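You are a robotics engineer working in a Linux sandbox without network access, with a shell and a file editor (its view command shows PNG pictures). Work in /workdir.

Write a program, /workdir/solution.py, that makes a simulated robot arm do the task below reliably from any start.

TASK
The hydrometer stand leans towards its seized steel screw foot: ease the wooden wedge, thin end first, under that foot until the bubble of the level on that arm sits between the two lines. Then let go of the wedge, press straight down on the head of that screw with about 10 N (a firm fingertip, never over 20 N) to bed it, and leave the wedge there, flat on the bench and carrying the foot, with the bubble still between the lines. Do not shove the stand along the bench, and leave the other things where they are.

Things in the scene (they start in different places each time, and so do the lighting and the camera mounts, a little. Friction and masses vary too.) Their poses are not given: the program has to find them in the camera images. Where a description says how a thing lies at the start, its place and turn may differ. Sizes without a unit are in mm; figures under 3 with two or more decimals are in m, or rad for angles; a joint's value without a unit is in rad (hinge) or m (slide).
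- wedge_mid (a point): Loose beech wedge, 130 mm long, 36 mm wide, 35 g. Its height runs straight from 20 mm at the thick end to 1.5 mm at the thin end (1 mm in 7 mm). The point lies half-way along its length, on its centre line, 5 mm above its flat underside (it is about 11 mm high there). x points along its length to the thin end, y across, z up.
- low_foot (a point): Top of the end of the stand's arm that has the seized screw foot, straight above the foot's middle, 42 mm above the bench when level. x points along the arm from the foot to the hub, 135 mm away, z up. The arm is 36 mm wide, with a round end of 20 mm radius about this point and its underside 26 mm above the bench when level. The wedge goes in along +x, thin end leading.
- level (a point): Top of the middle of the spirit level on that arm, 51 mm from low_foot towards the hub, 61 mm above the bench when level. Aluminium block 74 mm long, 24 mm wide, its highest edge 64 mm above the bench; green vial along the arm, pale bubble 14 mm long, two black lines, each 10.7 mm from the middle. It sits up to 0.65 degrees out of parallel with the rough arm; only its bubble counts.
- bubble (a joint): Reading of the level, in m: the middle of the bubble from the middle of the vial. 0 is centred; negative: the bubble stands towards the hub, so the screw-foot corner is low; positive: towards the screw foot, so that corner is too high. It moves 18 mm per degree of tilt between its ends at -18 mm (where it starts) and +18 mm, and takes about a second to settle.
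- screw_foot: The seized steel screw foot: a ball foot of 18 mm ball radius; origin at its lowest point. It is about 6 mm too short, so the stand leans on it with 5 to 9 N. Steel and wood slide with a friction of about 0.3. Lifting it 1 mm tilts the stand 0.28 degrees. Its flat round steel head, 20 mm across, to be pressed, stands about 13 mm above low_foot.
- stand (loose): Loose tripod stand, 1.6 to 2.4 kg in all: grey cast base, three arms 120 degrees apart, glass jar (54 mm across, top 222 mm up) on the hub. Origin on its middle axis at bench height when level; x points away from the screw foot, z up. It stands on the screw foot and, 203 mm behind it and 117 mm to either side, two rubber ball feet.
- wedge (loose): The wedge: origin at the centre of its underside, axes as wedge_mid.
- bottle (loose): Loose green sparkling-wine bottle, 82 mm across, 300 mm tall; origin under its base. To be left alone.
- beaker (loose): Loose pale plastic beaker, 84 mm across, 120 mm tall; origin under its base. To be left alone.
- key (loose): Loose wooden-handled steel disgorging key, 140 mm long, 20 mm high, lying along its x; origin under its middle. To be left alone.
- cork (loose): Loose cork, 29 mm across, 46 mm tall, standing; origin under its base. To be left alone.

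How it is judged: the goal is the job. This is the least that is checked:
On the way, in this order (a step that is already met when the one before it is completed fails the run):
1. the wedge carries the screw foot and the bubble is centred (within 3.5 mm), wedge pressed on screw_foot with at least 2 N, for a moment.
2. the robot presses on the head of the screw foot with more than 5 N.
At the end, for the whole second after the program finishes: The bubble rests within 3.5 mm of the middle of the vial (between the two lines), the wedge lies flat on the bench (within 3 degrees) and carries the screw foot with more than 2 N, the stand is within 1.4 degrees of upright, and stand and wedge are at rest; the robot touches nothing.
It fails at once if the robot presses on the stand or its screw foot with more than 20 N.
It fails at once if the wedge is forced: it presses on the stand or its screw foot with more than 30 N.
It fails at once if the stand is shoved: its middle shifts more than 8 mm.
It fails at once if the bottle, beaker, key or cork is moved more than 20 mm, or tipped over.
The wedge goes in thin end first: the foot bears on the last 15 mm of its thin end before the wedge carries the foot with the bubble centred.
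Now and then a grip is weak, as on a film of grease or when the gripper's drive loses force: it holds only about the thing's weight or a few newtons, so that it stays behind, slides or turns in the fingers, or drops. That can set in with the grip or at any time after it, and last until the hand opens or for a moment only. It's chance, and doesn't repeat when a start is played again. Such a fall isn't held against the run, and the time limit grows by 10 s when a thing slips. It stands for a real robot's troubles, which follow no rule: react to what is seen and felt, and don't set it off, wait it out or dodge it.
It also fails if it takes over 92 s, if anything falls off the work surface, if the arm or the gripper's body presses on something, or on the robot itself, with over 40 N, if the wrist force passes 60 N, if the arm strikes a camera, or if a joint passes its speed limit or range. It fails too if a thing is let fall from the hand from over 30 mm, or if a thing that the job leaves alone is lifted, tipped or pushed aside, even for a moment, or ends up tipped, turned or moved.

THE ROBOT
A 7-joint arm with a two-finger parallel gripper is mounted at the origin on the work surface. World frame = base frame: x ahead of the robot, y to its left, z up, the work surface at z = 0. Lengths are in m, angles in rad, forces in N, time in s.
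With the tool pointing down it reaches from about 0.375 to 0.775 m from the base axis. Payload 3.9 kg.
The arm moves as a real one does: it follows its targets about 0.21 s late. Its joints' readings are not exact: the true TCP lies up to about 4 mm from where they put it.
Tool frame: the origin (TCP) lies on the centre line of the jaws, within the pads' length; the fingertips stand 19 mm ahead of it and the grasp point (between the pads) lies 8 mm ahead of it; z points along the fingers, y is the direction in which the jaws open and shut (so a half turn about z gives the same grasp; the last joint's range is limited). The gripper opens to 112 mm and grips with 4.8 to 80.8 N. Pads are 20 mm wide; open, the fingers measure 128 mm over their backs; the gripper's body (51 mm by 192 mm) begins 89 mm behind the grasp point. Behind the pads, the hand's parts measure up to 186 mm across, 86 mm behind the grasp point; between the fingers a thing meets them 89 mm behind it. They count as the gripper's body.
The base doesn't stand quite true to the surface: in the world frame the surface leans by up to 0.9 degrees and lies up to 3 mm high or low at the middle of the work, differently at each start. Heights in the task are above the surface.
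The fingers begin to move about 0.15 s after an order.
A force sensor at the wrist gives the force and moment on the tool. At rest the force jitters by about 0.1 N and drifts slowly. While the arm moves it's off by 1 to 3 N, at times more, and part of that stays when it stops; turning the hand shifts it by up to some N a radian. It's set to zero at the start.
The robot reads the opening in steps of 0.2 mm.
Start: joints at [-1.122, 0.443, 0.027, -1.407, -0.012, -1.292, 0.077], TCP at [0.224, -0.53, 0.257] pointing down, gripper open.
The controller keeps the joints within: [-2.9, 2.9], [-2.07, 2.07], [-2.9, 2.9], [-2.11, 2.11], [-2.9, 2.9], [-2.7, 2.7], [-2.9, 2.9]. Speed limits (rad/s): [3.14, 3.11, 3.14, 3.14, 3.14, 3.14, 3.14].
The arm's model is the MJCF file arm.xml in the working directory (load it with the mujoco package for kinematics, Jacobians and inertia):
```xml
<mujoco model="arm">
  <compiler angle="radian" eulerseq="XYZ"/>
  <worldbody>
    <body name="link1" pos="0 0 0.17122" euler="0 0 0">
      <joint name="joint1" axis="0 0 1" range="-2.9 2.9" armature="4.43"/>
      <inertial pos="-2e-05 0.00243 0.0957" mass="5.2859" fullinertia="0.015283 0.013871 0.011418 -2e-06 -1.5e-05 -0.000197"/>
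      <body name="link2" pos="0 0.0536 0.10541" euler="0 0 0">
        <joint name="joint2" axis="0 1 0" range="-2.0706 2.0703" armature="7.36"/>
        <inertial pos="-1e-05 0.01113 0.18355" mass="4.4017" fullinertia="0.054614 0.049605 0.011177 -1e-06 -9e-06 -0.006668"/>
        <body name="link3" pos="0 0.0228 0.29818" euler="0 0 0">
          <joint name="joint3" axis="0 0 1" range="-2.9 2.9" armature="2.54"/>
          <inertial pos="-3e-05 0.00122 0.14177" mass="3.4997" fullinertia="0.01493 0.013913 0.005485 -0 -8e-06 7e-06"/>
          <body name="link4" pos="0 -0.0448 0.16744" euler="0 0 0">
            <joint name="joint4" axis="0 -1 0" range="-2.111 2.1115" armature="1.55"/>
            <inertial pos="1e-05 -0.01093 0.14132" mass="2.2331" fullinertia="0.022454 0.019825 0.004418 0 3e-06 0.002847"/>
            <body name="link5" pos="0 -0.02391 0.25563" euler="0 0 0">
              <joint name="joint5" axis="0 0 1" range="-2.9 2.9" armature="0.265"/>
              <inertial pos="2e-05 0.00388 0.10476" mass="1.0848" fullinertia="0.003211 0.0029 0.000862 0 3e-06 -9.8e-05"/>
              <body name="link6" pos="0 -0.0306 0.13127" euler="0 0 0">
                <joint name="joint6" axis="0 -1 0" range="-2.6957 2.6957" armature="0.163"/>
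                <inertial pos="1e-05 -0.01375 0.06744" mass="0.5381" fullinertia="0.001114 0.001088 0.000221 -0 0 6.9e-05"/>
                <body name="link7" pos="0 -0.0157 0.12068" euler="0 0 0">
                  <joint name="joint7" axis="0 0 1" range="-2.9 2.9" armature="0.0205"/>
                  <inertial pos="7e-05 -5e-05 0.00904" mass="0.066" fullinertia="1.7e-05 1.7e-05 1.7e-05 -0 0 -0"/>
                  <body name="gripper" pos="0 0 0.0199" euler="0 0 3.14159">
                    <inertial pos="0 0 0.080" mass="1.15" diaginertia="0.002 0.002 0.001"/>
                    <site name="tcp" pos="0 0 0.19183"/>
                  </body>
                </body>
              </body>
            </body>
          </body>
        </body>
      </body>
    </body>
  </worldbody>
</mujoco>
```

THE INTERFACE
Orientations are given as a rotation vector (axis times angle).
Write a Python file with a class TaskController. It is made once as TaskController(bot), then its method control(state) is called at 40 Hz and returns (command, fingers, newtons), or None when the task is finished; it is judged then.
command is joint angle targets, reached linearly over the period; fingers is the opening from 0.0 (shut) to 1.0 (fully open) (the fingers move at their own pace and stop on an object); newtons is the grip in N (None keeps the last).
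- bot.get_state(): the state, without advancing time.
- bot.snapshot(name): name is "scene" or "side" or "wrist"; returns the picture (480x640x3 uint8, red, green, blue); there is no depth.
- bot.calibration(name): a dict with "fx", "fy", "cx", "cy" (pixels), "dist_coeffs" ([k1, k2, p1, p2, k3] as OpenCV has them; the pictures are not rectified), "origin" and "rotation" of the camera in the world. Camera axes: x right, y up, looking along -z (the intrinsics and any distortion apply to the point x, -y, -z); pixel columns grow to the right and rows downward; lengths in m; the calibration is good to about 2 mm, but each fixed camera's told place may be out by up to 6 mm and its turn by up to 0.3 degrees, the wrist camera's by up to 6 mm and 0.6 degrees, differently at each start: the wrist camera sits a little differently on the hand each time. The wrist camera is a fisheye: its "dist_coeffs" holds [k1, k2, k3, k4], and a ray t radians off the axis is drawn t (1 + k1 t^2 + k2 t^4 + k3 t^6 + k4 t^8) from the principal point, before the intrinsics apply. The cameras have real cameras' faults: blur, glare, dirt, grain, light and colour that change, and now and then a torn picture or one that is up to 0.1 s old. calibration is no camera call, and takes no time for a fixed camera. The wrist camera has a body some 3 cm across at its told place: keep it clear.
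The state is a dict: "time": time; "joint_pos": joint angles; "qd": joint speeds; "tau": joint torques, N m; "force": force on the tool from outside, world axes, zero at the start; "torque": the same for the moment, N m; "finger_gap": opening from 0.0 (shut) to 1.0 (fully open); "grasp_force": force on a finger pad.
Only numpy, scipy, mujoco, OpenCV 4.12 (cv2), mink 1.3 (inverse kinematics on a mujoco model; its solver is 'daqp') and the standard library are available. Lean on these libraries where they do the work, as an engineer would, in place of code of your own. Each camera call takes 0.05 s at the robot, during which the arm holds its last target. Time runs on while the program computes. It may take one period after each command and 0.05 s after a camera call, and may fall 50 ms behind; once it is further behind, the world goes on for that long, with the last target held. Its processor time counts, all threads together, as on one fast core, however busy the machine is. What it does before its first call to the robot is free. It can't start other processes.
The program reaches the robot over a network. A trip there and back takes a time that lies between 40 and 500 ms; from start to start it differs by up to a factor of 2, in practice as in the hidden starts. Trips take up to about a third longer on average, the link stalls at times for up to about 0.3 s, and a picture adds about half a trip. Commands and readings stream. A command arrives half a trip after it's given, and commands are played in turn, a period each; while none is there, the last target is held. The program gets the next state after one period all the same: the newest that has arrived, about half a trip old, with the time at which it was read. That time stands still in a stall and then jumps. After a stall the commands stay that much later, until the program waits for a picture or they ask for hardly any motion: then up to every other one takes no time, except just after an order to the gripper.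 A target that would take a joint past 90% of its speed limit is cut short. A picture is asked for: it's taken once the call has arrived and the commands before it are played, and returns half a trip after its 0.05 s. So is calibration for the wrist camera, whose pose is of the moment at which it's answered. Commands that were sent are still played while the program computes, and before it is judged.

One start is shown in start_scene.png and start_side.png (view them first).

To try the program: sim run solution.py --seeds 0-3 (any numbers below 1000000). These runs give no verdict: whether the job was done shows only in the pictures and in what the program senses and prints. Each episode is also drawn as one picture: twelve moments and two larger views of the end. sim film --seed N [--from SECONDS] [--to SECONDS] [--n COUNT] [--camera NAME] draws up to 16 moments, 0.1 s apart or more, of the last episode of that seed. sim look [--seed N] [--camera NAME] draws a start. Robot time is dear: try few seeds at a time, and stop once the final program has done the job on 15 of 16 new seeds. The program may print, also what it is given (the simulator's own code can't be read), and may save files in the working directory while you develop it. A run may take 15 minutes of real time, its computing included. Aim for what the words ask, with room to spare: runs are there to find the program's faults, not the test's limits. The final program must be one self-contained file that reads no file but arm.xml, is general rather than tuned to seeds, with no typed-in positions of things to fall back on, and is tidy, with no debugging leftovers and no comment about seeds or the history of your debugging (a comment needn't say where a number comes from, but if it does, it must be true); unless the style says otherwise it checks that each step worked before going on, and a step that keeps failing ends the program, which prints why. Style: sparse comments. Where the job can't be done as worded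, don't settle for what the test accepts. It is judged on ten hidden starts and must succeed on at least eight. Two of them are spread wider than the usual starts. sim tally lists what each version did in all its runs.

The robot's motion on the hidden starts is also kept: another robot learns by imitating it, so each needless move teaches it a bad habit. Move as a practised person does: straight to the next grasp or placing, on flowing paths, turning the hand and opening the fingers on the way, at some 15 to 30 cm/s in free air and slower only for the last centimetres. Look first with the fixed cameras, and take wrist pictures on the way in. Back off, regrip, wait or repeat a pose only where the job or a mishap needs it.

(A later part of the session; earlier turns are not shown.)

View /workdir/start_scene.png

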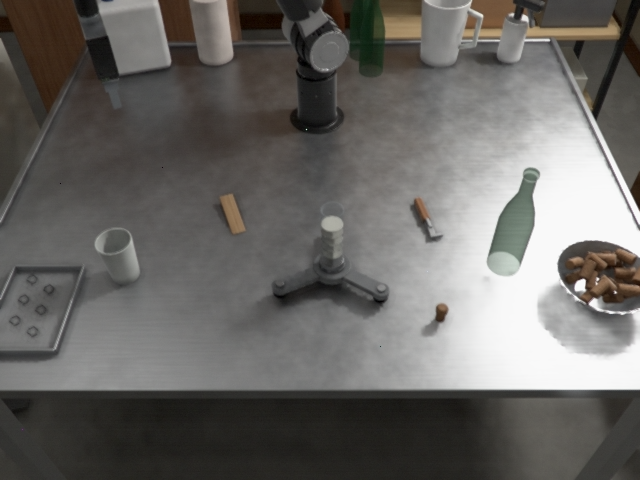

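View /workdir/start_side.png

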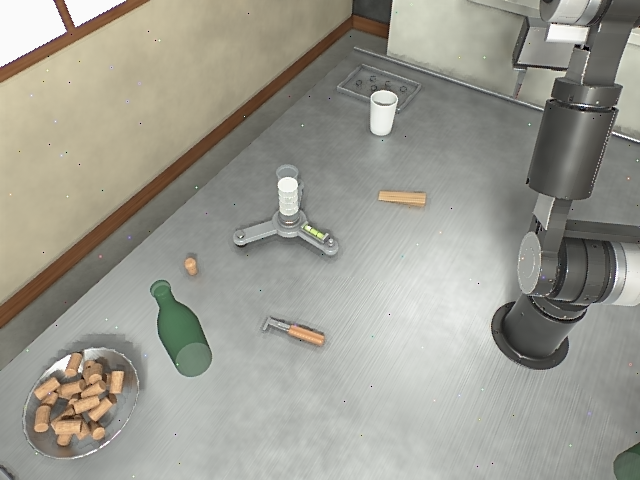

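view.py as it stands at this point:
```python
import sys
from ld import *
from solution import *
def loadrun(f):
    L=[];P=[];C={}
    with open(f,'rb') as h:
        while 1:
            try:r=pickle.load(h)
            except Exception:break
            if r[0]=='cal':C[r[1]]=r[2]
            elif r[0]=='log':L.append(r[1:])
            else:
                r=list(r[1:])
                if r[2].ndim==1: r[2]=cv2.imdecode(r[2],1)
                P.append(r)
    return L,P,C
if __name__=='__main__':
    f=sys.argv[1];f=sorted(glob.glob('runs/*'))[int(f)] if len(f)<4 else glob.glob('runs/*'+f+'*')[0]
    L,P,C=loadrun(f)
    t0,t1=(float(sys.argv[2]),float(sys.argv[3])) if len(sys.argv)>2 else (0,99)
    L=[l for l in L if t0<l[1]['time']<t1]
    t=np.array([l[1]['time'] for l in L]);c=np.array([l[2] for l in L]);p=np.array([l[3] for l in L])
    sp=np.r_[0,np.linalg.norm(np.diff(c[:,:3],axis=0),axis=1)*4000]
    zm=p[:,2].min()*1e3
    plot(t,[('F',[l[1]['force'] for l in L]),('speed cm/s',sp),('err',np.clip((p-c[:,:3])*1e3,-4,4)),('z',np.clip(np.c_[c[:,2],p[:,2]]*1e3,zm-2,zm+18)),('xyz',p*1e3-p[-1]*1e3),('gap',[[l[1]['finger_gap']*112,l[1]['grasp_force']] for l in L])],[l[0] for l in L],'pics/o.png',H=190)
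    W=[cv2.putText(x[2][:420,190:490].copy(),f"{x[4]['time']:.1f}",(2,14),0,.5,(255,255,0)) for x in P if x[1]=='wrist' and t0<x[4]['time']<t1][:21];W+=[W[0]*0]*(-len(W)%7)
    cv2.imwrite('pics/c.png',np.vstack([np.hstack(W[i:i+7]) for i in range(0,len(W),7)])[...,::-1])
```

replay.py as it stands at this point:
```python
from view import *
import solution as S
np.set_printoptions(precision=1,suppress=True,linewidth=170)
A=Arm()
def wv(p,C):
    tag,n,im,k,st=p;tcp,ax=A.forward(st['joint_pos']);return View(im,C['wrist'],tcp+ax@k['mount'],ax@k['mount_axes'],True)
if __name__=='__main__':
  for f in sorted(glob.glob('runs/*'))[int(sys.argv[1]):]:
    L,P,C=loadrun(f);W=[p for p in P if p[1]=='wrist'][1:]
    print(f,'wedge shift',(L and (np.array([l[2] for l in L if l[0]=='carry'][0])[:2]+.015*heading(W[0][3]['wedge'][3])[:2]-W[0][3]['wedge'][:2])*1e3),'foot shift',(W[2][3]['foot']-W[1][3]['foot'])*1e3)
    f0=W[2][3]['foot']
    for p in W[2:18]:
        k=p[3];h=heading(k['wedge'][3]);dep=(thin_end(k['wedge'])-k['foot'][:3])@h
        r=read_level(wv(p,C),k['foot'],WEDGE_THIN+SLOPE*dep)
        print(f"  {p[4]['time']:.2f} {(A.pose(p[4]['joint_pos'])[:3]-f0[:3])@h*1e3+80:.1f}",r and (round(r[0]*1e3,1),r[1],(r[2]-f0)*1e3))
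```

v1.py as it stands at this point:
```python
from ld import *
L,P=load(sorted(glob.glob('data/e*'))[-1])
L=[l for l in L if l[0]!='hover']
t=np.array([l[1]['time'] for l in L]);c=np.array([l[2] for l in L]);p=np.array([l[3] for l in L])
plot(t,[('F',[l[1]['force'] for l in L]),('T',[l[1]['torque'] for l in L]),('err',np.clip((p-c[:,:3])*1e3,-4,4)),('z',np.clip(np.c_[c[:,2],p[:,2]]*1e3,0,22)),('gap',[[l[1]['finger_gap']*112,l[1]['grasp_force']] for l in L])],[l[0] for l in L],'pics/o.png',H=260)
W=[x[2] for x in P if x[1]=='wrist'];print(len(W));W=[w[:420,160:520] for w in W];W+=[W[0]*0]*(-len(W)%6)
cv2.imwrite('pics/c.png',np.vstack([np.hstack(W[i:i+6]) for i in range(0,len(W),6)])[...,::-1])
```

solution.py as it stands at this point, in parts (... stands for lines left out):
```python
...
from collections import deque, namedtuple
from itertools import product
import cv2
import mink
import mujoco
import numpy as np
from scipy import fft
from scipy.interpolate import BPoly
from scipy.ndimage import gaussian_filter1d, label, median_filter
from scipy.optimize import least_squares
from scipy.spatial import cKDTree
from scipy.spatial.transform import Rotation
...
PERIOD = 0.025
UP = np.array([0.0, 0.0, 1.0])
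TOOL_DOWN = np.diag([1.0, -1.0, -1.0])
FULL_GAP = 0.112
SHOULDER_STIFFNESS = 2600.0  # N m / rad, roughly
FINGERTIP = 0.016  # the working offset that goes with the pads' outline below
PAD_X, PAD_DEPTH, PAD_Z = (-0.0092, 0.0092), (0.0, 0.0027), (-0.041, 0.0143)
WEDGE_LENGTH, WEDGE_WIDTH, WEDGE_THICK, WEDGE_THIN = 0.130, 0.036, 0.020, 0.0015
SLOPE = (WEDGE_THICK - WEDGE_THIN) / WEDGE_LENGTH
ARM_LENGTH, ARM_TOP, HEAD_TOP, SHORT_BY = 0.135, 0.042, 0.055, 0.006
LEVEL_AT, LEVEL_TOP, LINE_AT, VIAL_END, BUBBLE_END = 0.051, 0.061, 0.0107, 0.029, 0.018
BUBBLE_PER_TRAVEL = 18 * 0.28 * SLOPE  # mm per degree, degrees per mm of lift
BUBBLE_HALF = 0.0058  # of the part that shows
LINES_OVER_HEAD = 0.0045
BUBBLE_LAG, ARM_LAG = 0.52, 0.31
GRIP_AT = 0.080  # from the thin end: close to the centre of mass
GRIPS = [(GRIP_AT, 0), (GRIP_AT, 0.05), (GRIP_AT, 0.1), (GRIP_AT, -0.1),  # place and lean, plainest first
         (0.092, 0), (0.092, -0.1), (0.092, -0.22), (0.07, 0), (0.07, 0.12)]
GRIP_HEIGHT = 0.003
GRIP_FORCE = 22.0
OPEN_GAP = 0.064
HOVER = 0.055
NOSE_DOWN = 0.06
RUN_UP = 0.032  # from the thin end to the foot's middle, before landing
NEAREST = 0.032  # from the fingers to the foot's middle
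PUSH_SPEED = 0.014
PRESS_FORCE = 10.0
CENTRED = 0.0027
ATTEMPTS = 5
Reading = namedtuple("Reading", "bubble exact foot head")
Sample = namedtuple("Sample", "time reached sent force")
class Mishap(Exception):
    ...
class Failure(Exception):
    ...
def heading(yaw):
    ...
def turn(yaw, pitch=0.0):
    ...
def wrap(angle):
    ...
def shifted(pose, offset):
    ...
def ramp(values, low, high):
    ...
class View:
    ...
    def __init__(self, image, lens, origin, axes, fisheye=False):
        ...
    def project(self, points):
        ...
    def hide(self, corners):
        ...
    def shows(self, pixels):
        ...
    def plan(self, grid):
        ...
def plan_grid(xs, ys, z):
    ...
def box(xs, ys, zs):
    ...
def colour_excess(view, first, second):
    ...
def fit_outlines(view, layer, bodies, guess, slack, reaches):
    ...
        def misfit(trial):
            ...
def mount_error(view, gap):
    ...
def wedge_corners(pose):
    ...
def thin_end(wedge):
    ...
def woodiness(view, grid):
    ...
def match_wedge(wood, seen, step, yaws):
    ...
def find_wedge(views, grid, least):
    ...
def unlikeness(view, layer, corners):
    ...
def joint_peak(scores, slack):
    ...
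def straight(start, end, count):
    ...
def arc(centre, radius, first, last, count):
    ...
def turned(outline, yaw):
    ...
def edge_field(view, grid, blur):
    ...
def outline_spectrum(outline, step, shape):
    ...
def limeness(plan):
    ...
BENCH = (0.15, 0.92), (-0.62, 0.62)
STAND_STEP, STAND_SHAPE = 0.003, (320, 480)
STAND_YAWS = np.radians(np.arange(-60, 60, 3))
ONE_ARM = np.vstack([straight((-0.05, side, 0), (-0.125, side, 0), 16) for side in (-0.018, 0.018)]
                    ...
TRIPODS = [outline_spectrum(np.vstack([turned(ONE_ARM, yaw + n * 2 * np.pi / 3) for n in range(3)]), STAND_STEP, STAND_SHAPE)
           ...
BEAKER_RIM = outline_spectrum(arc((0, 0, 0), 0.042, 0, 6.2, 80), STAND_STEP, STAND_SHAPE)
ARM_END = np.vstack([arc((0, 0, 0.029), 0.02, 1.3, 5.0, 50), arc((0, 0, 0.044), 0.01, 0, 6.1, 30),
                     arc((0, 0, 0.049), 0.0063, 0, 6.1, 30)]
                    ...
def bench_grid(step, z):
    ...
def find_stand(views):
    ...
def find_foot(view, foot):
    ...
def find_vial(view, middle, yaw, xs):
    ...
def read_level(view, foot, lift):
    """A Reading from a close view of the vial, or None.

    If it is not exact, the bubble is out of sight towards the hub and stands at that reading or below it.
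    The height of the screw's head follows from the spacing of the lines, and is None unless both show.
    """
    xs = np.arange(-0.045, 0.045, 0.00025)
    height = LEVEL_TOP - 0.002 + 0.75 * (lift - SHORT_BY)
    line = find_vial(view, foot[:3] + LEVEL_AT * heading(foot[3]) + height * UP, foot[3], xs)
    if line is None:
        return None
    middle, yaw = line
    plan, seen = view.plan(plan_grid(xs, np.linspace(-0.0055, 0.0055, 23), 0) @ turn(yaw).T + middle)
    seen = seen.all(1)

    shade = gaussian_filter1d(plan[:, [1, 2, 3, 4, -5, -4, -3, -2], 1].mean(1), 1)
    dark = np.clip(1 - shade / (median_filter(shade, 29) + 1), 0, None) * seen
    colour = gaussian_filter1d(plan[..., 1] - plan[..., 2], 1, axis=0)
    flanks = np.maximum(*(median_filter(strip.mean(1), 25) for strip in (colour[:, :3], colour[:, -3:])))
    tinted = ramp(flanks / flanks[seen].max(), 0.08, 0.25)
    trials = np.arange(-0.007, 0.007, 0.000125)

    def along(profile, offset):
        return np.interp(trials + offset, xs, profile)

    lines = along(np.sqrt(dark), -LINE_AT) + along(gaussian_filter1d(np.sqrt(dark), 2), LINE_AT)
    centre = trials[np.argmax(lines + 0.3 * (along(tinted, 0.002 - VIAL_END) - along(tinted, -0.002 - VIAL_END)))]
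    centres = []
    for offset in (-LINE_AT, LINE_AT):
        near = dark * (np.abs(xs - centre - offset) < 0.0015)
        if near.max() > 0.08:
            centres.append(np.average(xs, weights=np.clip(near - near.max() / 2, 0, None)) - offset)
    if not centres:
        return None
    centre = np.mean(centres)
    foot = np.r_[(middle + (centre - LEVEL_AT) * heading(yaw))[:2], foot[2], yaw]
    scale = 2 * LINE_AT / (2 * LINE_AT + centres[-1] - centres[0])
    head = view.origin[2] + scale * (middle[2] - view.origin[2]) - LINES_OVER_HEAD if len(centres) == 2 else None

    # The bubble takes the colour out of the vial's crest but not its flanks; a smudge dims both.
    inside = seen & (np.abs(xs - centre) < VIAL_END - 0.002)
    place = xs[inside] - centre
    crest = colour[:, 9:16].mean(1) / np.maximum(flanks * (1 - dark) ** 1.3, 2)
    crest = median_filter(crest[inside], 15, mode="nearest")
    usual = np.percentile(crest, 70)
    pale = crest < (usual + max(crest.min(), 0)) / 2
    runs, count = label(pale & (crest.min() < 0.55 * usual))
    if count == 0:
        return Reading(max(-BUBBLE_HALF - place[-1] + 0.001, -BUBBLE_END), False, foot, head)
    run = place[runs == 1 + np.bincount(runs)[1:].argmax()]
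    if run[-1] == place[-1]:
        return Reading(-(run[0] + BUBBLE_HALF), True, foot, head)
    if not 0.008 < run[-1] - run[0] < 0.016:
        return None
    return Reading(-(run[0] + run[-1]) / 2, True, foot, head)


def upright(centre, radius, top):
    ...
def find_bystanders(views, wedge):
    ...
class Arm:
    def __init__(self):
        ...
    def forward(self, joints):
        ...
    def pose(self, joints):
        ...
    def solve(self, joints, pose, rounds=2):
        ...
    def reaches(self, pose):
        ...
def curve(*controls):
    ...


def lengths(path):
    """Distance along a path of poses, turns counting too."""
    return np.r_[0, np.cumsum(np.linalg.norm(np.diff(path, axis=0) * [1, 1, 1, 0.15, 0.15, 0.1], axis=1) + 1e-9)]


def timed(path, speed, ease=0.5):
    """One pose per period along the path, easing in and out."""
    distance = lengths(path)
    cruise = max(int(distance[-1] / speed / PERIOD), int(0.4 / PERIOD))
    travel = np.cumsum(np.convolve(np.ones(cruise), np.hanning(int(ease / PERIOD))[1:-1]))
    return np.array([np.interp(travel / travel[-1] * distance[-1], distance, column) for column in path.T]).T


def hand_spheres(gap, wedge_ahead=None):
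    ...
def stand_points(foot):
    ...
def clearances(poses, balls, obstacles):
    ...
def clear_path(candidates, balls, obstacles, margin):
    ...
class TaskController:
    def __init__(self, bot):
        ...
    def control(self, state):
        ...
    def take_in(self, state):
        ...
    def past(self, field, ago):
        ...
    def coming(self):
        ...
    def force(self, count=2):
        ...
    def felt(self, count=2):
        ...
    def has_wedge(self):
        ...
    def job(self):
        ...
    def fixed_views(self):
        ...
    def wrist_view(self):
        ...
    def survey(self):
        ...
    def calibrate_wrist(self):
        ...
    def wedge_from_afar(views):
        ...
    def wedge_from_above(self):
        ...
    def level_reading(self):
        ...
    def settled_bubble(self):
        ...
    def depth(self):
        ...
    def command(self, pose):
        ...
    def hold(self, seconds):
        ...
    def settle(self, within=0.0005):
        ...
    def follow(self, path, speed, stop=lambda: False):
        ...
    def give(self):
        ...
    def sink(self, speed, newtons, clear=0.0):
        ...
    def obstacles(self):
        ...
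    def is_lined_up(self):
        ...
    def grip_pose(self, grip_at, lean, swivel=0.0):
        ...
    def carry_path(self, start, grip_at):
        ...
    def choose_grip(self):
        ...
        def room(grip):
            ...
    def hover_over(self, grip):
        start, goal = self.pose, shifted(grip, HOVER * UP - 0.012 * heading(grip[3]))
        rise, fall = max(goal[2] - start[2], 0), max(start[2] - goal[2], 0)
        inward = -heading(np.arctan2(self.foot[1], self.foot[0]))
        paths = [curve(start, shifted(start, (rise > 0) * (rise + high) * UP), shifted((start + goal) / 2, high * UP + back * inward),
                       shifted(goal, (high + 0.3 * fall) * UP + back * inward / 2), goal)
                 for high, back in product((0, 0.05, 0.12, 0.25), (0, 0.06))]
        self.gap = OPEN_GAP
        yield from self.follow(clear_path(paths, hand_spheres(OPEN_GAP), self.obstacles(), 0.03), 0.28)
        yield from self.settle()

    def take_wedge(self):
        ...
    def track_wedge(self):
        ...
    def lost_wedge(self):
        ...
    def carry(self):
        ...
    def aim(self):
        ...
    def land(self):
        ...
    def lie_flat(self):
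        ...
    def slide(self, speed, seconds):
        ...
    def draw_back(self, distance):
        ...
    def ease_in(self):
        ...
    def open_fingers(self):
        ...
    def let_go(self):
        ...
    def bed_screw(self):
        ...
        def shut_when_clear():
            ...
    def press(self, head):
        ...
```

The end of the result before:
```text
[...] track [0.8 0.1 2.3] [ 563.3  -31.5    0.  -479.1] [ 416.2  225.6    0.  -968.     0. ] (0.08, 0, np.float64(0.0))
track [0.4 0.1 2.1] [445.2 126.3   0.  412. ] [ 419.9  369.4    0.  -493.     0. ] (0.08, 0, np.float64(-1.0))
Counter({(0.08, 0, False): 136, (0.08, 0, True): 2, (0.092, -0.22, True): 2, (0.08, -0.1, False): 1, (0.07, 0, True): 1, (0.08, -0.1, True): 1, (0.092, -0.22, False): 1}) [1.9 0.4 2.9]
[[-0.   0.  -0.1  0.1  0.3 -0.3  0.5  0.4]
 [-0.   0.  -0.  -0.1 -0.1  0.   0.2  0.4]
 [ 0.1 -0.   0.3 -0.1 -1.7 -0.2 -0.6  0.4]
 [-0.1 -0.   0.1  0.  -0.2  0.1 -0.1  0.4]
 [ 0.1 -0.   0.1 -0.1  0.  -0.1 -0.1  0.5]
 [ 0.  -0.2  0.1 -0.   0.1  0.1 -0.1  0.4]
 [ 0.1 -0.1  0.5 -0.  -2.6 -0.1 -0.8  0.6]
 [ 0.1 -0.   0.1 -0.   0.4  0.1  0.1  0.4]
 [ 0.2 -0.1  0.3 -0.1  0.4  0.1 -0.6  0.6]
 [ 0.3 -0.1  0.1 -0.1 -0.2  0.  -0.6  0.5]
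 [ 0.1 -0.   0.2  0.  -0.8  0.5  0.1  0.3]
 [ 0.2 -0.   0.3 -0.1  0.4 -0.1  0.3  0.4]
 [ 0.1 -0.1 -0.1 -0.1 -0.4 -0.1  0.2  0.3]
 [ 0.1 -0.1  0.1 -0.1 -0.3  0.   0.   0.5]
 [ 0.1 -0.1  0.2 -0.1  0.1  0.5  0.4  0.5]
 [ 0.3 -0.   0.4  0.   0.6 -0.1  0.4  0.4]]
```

```bash
cd /workdir; python - <<'E'
s=open('solution.py').read()
def rep(a,b):
    global s
    assert s.count(a)==1,a
    s=s.replace(a,b)
rep('''        inward = -heading(np.arctan2(self.foot[1], self.foot[0]))
        paths = [curve(start, shifted(start, (rise > 0) * (rise + high) * UP), shifted((start + goal) / 2, high * UP + back * inward),
                       shifted(goal, (high + 0.3 * fall) * UP + back * inward / 2), goal)
                 for high, back in product((0, 0.05, 0.12, 0.25), (0, 0.06))]
''','''        middle = (start + goal) / 2
        outward = heading(np.arctan2(middle[1], middle[0]))
        paths = [curve(start, shifted(start, (rise > 0) * (rise + high) * UP), shifted(middle, high * UP + bow * outward),
                       shifted(goal, (high + 0.3 * fall) * UP + 0.4 * bow * outward), goal)
                 for high, bow in product((0, 0.05, 0.12, 0.25, 0.4), (-0.06, 0, 0.05, 0.1, 0.17))]
        paths = [path for path in paths if elbow_keeps_room(path)] or paths
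''')
rep('''def timed(path''','''def elbow_keeps_room(path):
    """Whether the wrist stays as far from the shoulder as the folded elbow needs; swivelling it out helps."""
    span = np.linalg.norm(path[:, :3] + 0.071 * UP, axis=1)
    room = span - np.maximum(0.445 + 0.095 * path[:, 5], 0.352)
    return room.min() > min(room[0], room[-1], 0) - 0.003


def timed(path''')
open('solution.py','w').write(s)
t=open('t10.py').read();t=t[:t.index("exec(")].replace("m[2]>2","m[2]>1.6");open('t10.py','w').write(t)
E
python t10.py
```

```text
track [0.1 0.  1.6] [488.1 -85.2   0.  723.2] [ 404.6  201.8    0.  -731.7    0. ] (0.08, 0, np.float64(-1.0))
track [0.3 0.1 2. ] [ 603.5 -156.     0.   741.1] [ 401.7  230.5    0.  -321.6    0. ] (0.08, 0, np.float64(-1.0))
track [0.3 0.1 2.1] [494.4 -47.4   0.  758.6] [ 379.2  153.8    0.  -580.     0. ] (0.08, 0, np.float64(-1.0))
track [0.  0.  1.6] [ 476.2  154.1    0.  -343.7] [539.2 168.1   0.  723.4   0. ] (0.092, -0.22, np.float64(-0.8))
track [0.1 0.  1.8] [ 526.6  267.8    0.  -784.5] [559.9 230.6   0.  716.    0. ] (0.092, -0.22, np.float64(0.0))
Counter({(0.08, 0, False): 136, (0.08, 0, True): 2, (0.092, -0.22, True): 2, (0.08, -0.1, False): 1, (0.07, 0, True): 1, (0.08, -0.1, True): 1, (0.092, -0.22, False): 1}) [0.3 0.1 2.1]
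```

```bash
cd /workdir; sim run solution.py --seeds 200-215
```

```text
seed 200: ran (23.78 s, 0.42 s of it while the program computed)
  peaks (forces smoothed over 0.04 s; joint_speed as a share of its limit): {'wrist_N': 12.95, 'joint_speed': 0.19}
  printed:
    Done: the screw is bedded and the bubble rests at -0.4 mm
seed 201: ran (25.79 s, 0.55 s of it while the program computed)
  peaks (forces smoothed over 0.04 s; joint_speed as a share of its limit): {'wrist_N': 13.69, 'joint_speed': 0.27}
  printed:
    Done: the screw is bedded and the bubble rests at -0.2 mm
seed 202: ran (23.52 s, 0.45 s of it while the program computed)
  peaks (forces smoothed over 0.04 s; joint_speed as a share of its limit): {'wrist_N': 11.01, 'joint_speed': 0.33}
  printed:
    Done: the screw is bedded and the bubble rests at -0.3 mm
seed 203: ran (23.5 s, 0.53 s of it while the program computed)
  peaks (forces smoothed over 0.04 s; joint_speed as a share of its limit): {'wrist_N': 13.23, 'joint_speed': 0.25}
  printed:
    Done: the screw is bedded and the bubble rests at -0.1 mm
seed 204: ran (27.97 s, 1.13 s of it while the program computed)
  peaks (forces smoothed over 0.04 s; joint_speed as a share of its limit): {'wrist_N': 13.23, 'joint_speed': 0.26}
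  printed:
    Done: the screw is bedded and the bubble rests at -0.4 mm
seed 205: ran (27.23 s, 0.53 s of it while the program computed)
  peaks (forces smoothed over 0.04 s; joint_speed as a share of its limit): {'wrist_N': 11.56, 'joint_speed': 0.25}
  printed:
    Done: the screw is bedded and the bubble rests at -0.2 mm
seed 206: ran (32.01 s, 0.45 s of it while the program computed)
  peaks (forces smoothed over 0.04 s; joint_speed as a share of its limit): {'wrist_N': 11.9, 'joint_speed': 0.29}
  printed:
    At 7.9 s the wedge slipped out of the fingers
    Done: the screw is bedded and the bubble rests at -0.1 mm
seed 207: ran (26.11 s, 0.54 s of it while the program computed)
  peaks (forces smoothed over 0.04 s; joint_speed as a share of its limit): {'wrist_N': 11.3, 'joint_speed': 0.22}
  printed:
    Done: the screw is bedded and the bubble rests at +0.2 mm
seed 208: ran (22.72 s, 0.46 s of it while the program computed)
  peaks (forces smoothed over 0.04 s; joint_speed as a share of its limit): {'wrist_N': 13.69, 'joint_speed': 0.18}
  printed:
    Done: the screw is bedded and the bubble rests at -0.0 mm
seed 209: ran (26.37 s, 0.5 s of it while the program computed)
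  peaks (forces smoothed over 0.04 s; joint_speed as a share of its limit): {'wrist_N': 13.02, 'joint_speed': 0.39}
  printed:
    Done: the screw is bedded and the bubble rests at +0.0 mm
seed 210: ran (37.25 s, 0.58 s of it while the program computed)
  peaks (forces smoothed over 0.04 s; joint_speed as a share of its limit): {'wrist_N': 12.12, 'joint_speed': 0.28}
  printed:
    At 7.0 s the wedge slipped out of the fingers
    At 24.6 s the bubble went to -21.1 mm on letting go
    Done: the screw is bedded and the bubble rests at +0.0 mm
seed 211: ran (26.18 s, 0.54 s of it while the program computed)
  peaks (forces smoothed over 0.04 s; joint_speed as a share of its limit): {'wrist_N': 15.49, 'joint_speed': 0.29}
  printed:
    Done: the screw is bedded and the bubble rests at +0.6 mm
seed 212: ran (26.44 s, 0.45 s of it while the program computed)
  peaks (forces smoothed over 0.04 s; joint_speed as a share of its limit): {'wrist_N': 12.65, 'joint_speed': 0.45}
  printed:
    Done: the screw is bedded and the bubble rests at +0.2 mm
seed 213: ran (26.33 s, 0.56 s of it while the program computed)
  peaks (forces smoothed over 0.04 s; joint_speed as a share of its limit): {'wrist_N': 12.53, 'joint_speed': 0.31}
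  printed:
    Done: the screw is bedded and the bubble rests at +0.0 mm
seed 214: ran (25.78 s, 0.73 s of it while the program computed)
  peaks (forces smoothed over 0.04 s; joint_speed as a share of its limit): {'wrist_N': 14.86, 'joint_speed': 0.27}
  printed:
    Done: the screw is bedded and the bubble rests at +0.4 mm
seed 215: ran (23.7 s, 0.47 s of it while the program computed)
  peaks (forces smoothed over 0.04 s; joint_speed as a share of its limit): {'wrist_N': 11.72, 'joint_speed': 0.15}
  printed:
    Done: the screw is bedded and the bubble rests at -0.5 mm
seed 200 drawn, picture: /workdir/pics/film_61_200.png
seed 201 drawn, picture: /workdir/pics/film_61_201.png
seed 202 drawn, picture: /workdir/pics/film_61_202.png
seed 203 drawn, picture: /workdir/pics/film_61_203.png
seed 204 drawn, picture: /workdir/pics/film_61_204.png
seed 205 drawn, picture: /workdir/pics/film_61_205.png
seed 206 drawn, picture: /workdir/pics/film_61_206.png
seed 207 drawn, picture: /workdir/pics/film_61_207.png
seed 208 drawn, picture: /workdir/pics/film_61_208.png
seed 209 drawn, picture: /workdir/pics/film_61_209.png
seed 210 drawn, picture: /workdir/pics/film_61_210.png
seed 211 drawn, picture: /workdir/pics/film_61_211.png
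seed 212 drawn, picture: /workdir/pics/film_61_212.png
seed 213 drawn, picture: /workdir/pics/film_61_213.png
seed 214 drawn, picture: /workdir/pics/film_61_214.png
seed 215 drawn, picture: /workdir/pics/film_61_215.png
16 run
```

```bash
cd /workdir; python - <<'E'
import cv2,numpy as np
o=[]
for s in range(200,216):
    im=cv2.imread(f'pics/film_61_{s}.png');a=cv2.resize(im[780:1000,260:390],None,fx=1.6,fy=1.6,interpolation=cv2.INTER_CUBIC);a=(255*(a/255)**.7).astype('u1')
    b=im[760:1112,760:1030];o.append(cv2.putText(np.hstack([a,b]),str(s),(2,16),0,.6,(0,255,255)))
cv2.imwrite('pics/m.png',np.vstack([np.hstack(o[i:i+4]) for i in range(0,16,4)]))
E
sim film --seed 210 --from 21 --to 26 --n 8 --camera wrist; cat solution.py dbg_tail.py > dbg.py; sim run dbg.py --seeds 210; python view.py -1
```

View /workdir/pics/m.png

View /workdir/pics/c.png

```text
picture: /workdir/pics/part_1_210.png
seed 210: ran (24.73 s, 0.5 s of it while the program computed)
  peaks (forces smoothed over 0.04 s; joint_speed as a share of its limit): {'wrist_N': 11.38, 'joint_speed': 0.27}
  printed:
    /workdir/runs/r1799222201913400145.pk
    mount [  86.1  -20.8 -176. ] aim shift [3.6 2.4 0.  0. ] foot [0.491 0.143 0.002 0.   ] posture [ 0.06 -0.4 ]
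    bench 1.7 -> -0.4
    head err 0.3 off [-1.3 -1.3] press 10.2 stand moved [1.7 2. ]
    Done: the screw is bedded and the bubble rests at -0.0 mm
    hover_over@0.0 take_wedge@3.8 carry@5.8 land@8.6 ease_in@12.3 open_fingers@17.1 bed_screw@17.6 settled_bubble@19.1 press@19.3 bed_screw@21.9 settled_bubble@22.9 @23.2
    reads  3.6:<-11.3 8.9:<-16.0 13.7:-12.3 18.5:-8.0 23.6:-4.3 27.5:-1.6 28.3:-0.4 28.1:0.2 27.9:0.2 28.3:-0.2 28.2:-0.0
seed 210 drawn, picture: /workdir/pics/film_62_210.png
1 run
```

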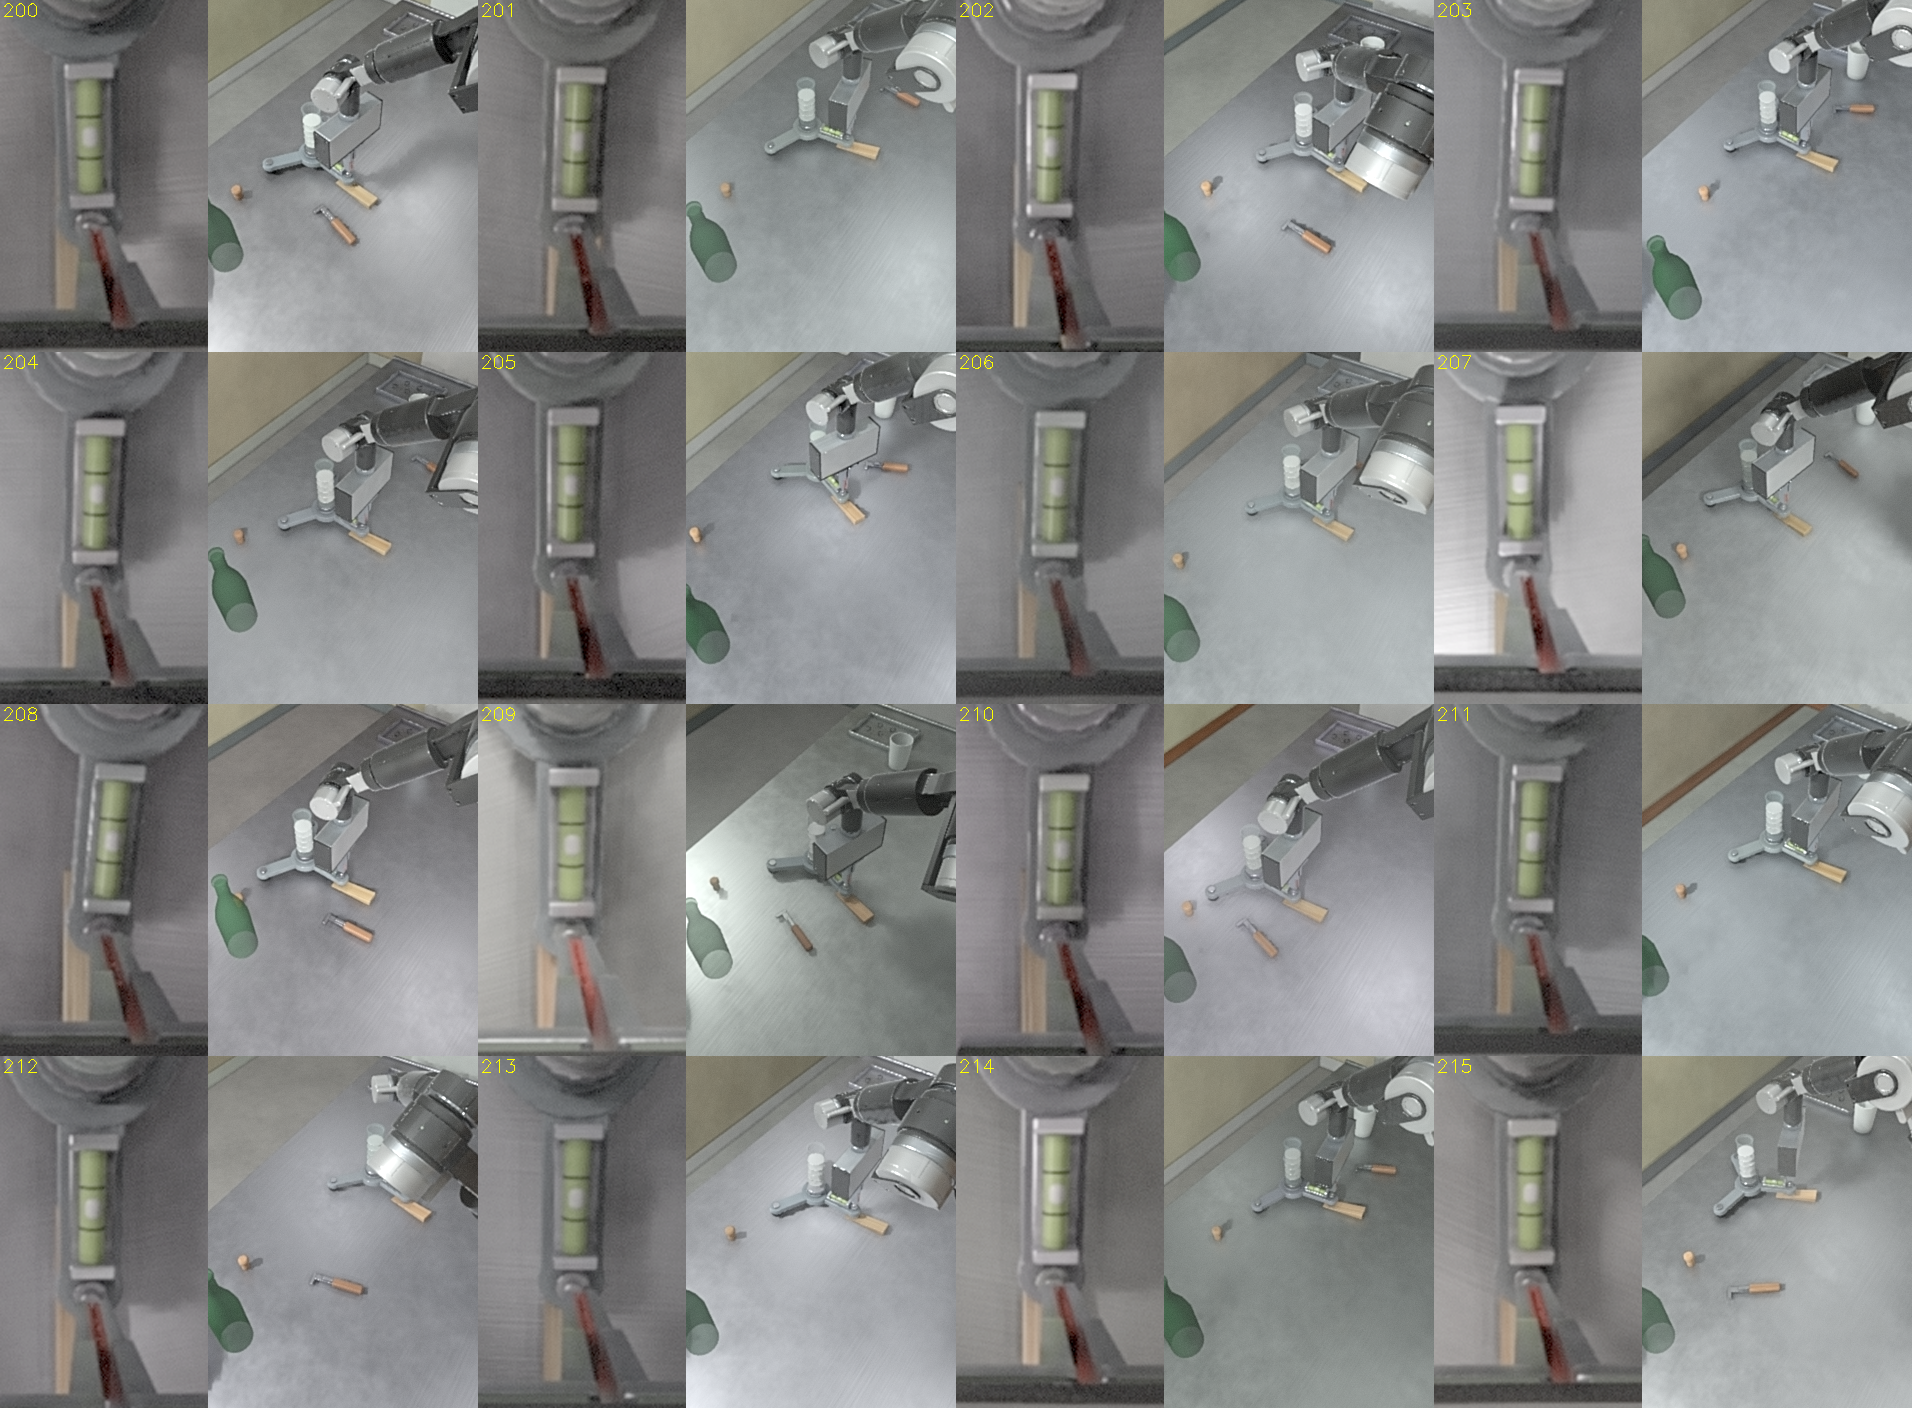

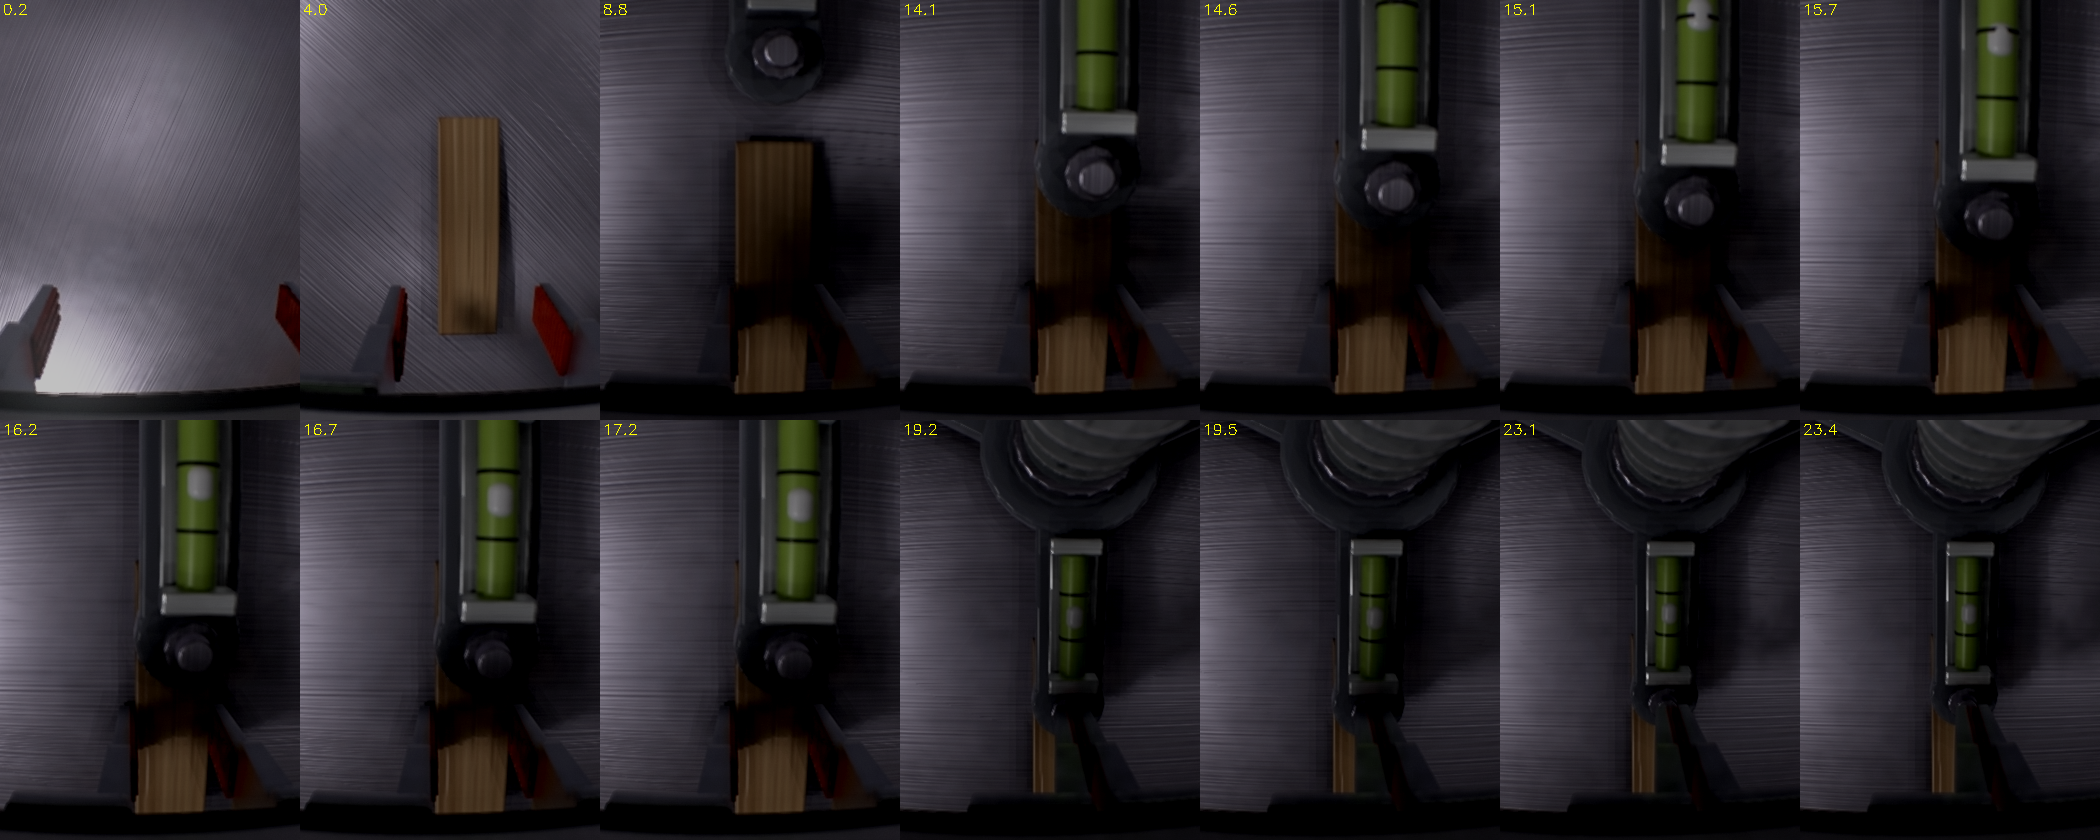

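```bash
cd /workdir; sed 's/^    usual = np.percentile(crest, 70)/    global DBG; DBG=(place,crest,flanks[inside],colour[inside,9:16].mean(1))\n&/' solution.py > sol_t.py; cat > t11.py <<'E'
from replay import *
import sol_t
L,P,C=loadrun(sorted(glob.glob('runs/*'))[-1]);W=[p for p in P if p[1]=='wrist'][-6:];S=[]
for p in W[1:5]:
    k=p[3];r=sol_t.read_level(wv(p,C),k['foot'],.005);pl,cr,fl,co=sol_t.DBG;print(r.bubble)
    x=np.linspace(-.026,.026,200);S.append(('crest*10, flank, colour',np.array([np.interp(x,pl,v) for v in(cr*10,fl,co)]).T))
plot(x*1e3,S,['']*200,'pics/o.png',W=1000,H=220)
E
python t11.py
```

View /workdir/pics/o.png

View /workdir/pics/part_1_210.png

```text
-0.00035178742232853336
0.0002327881333107542
0.00015206103881696981
-0.00024454626302494297
```

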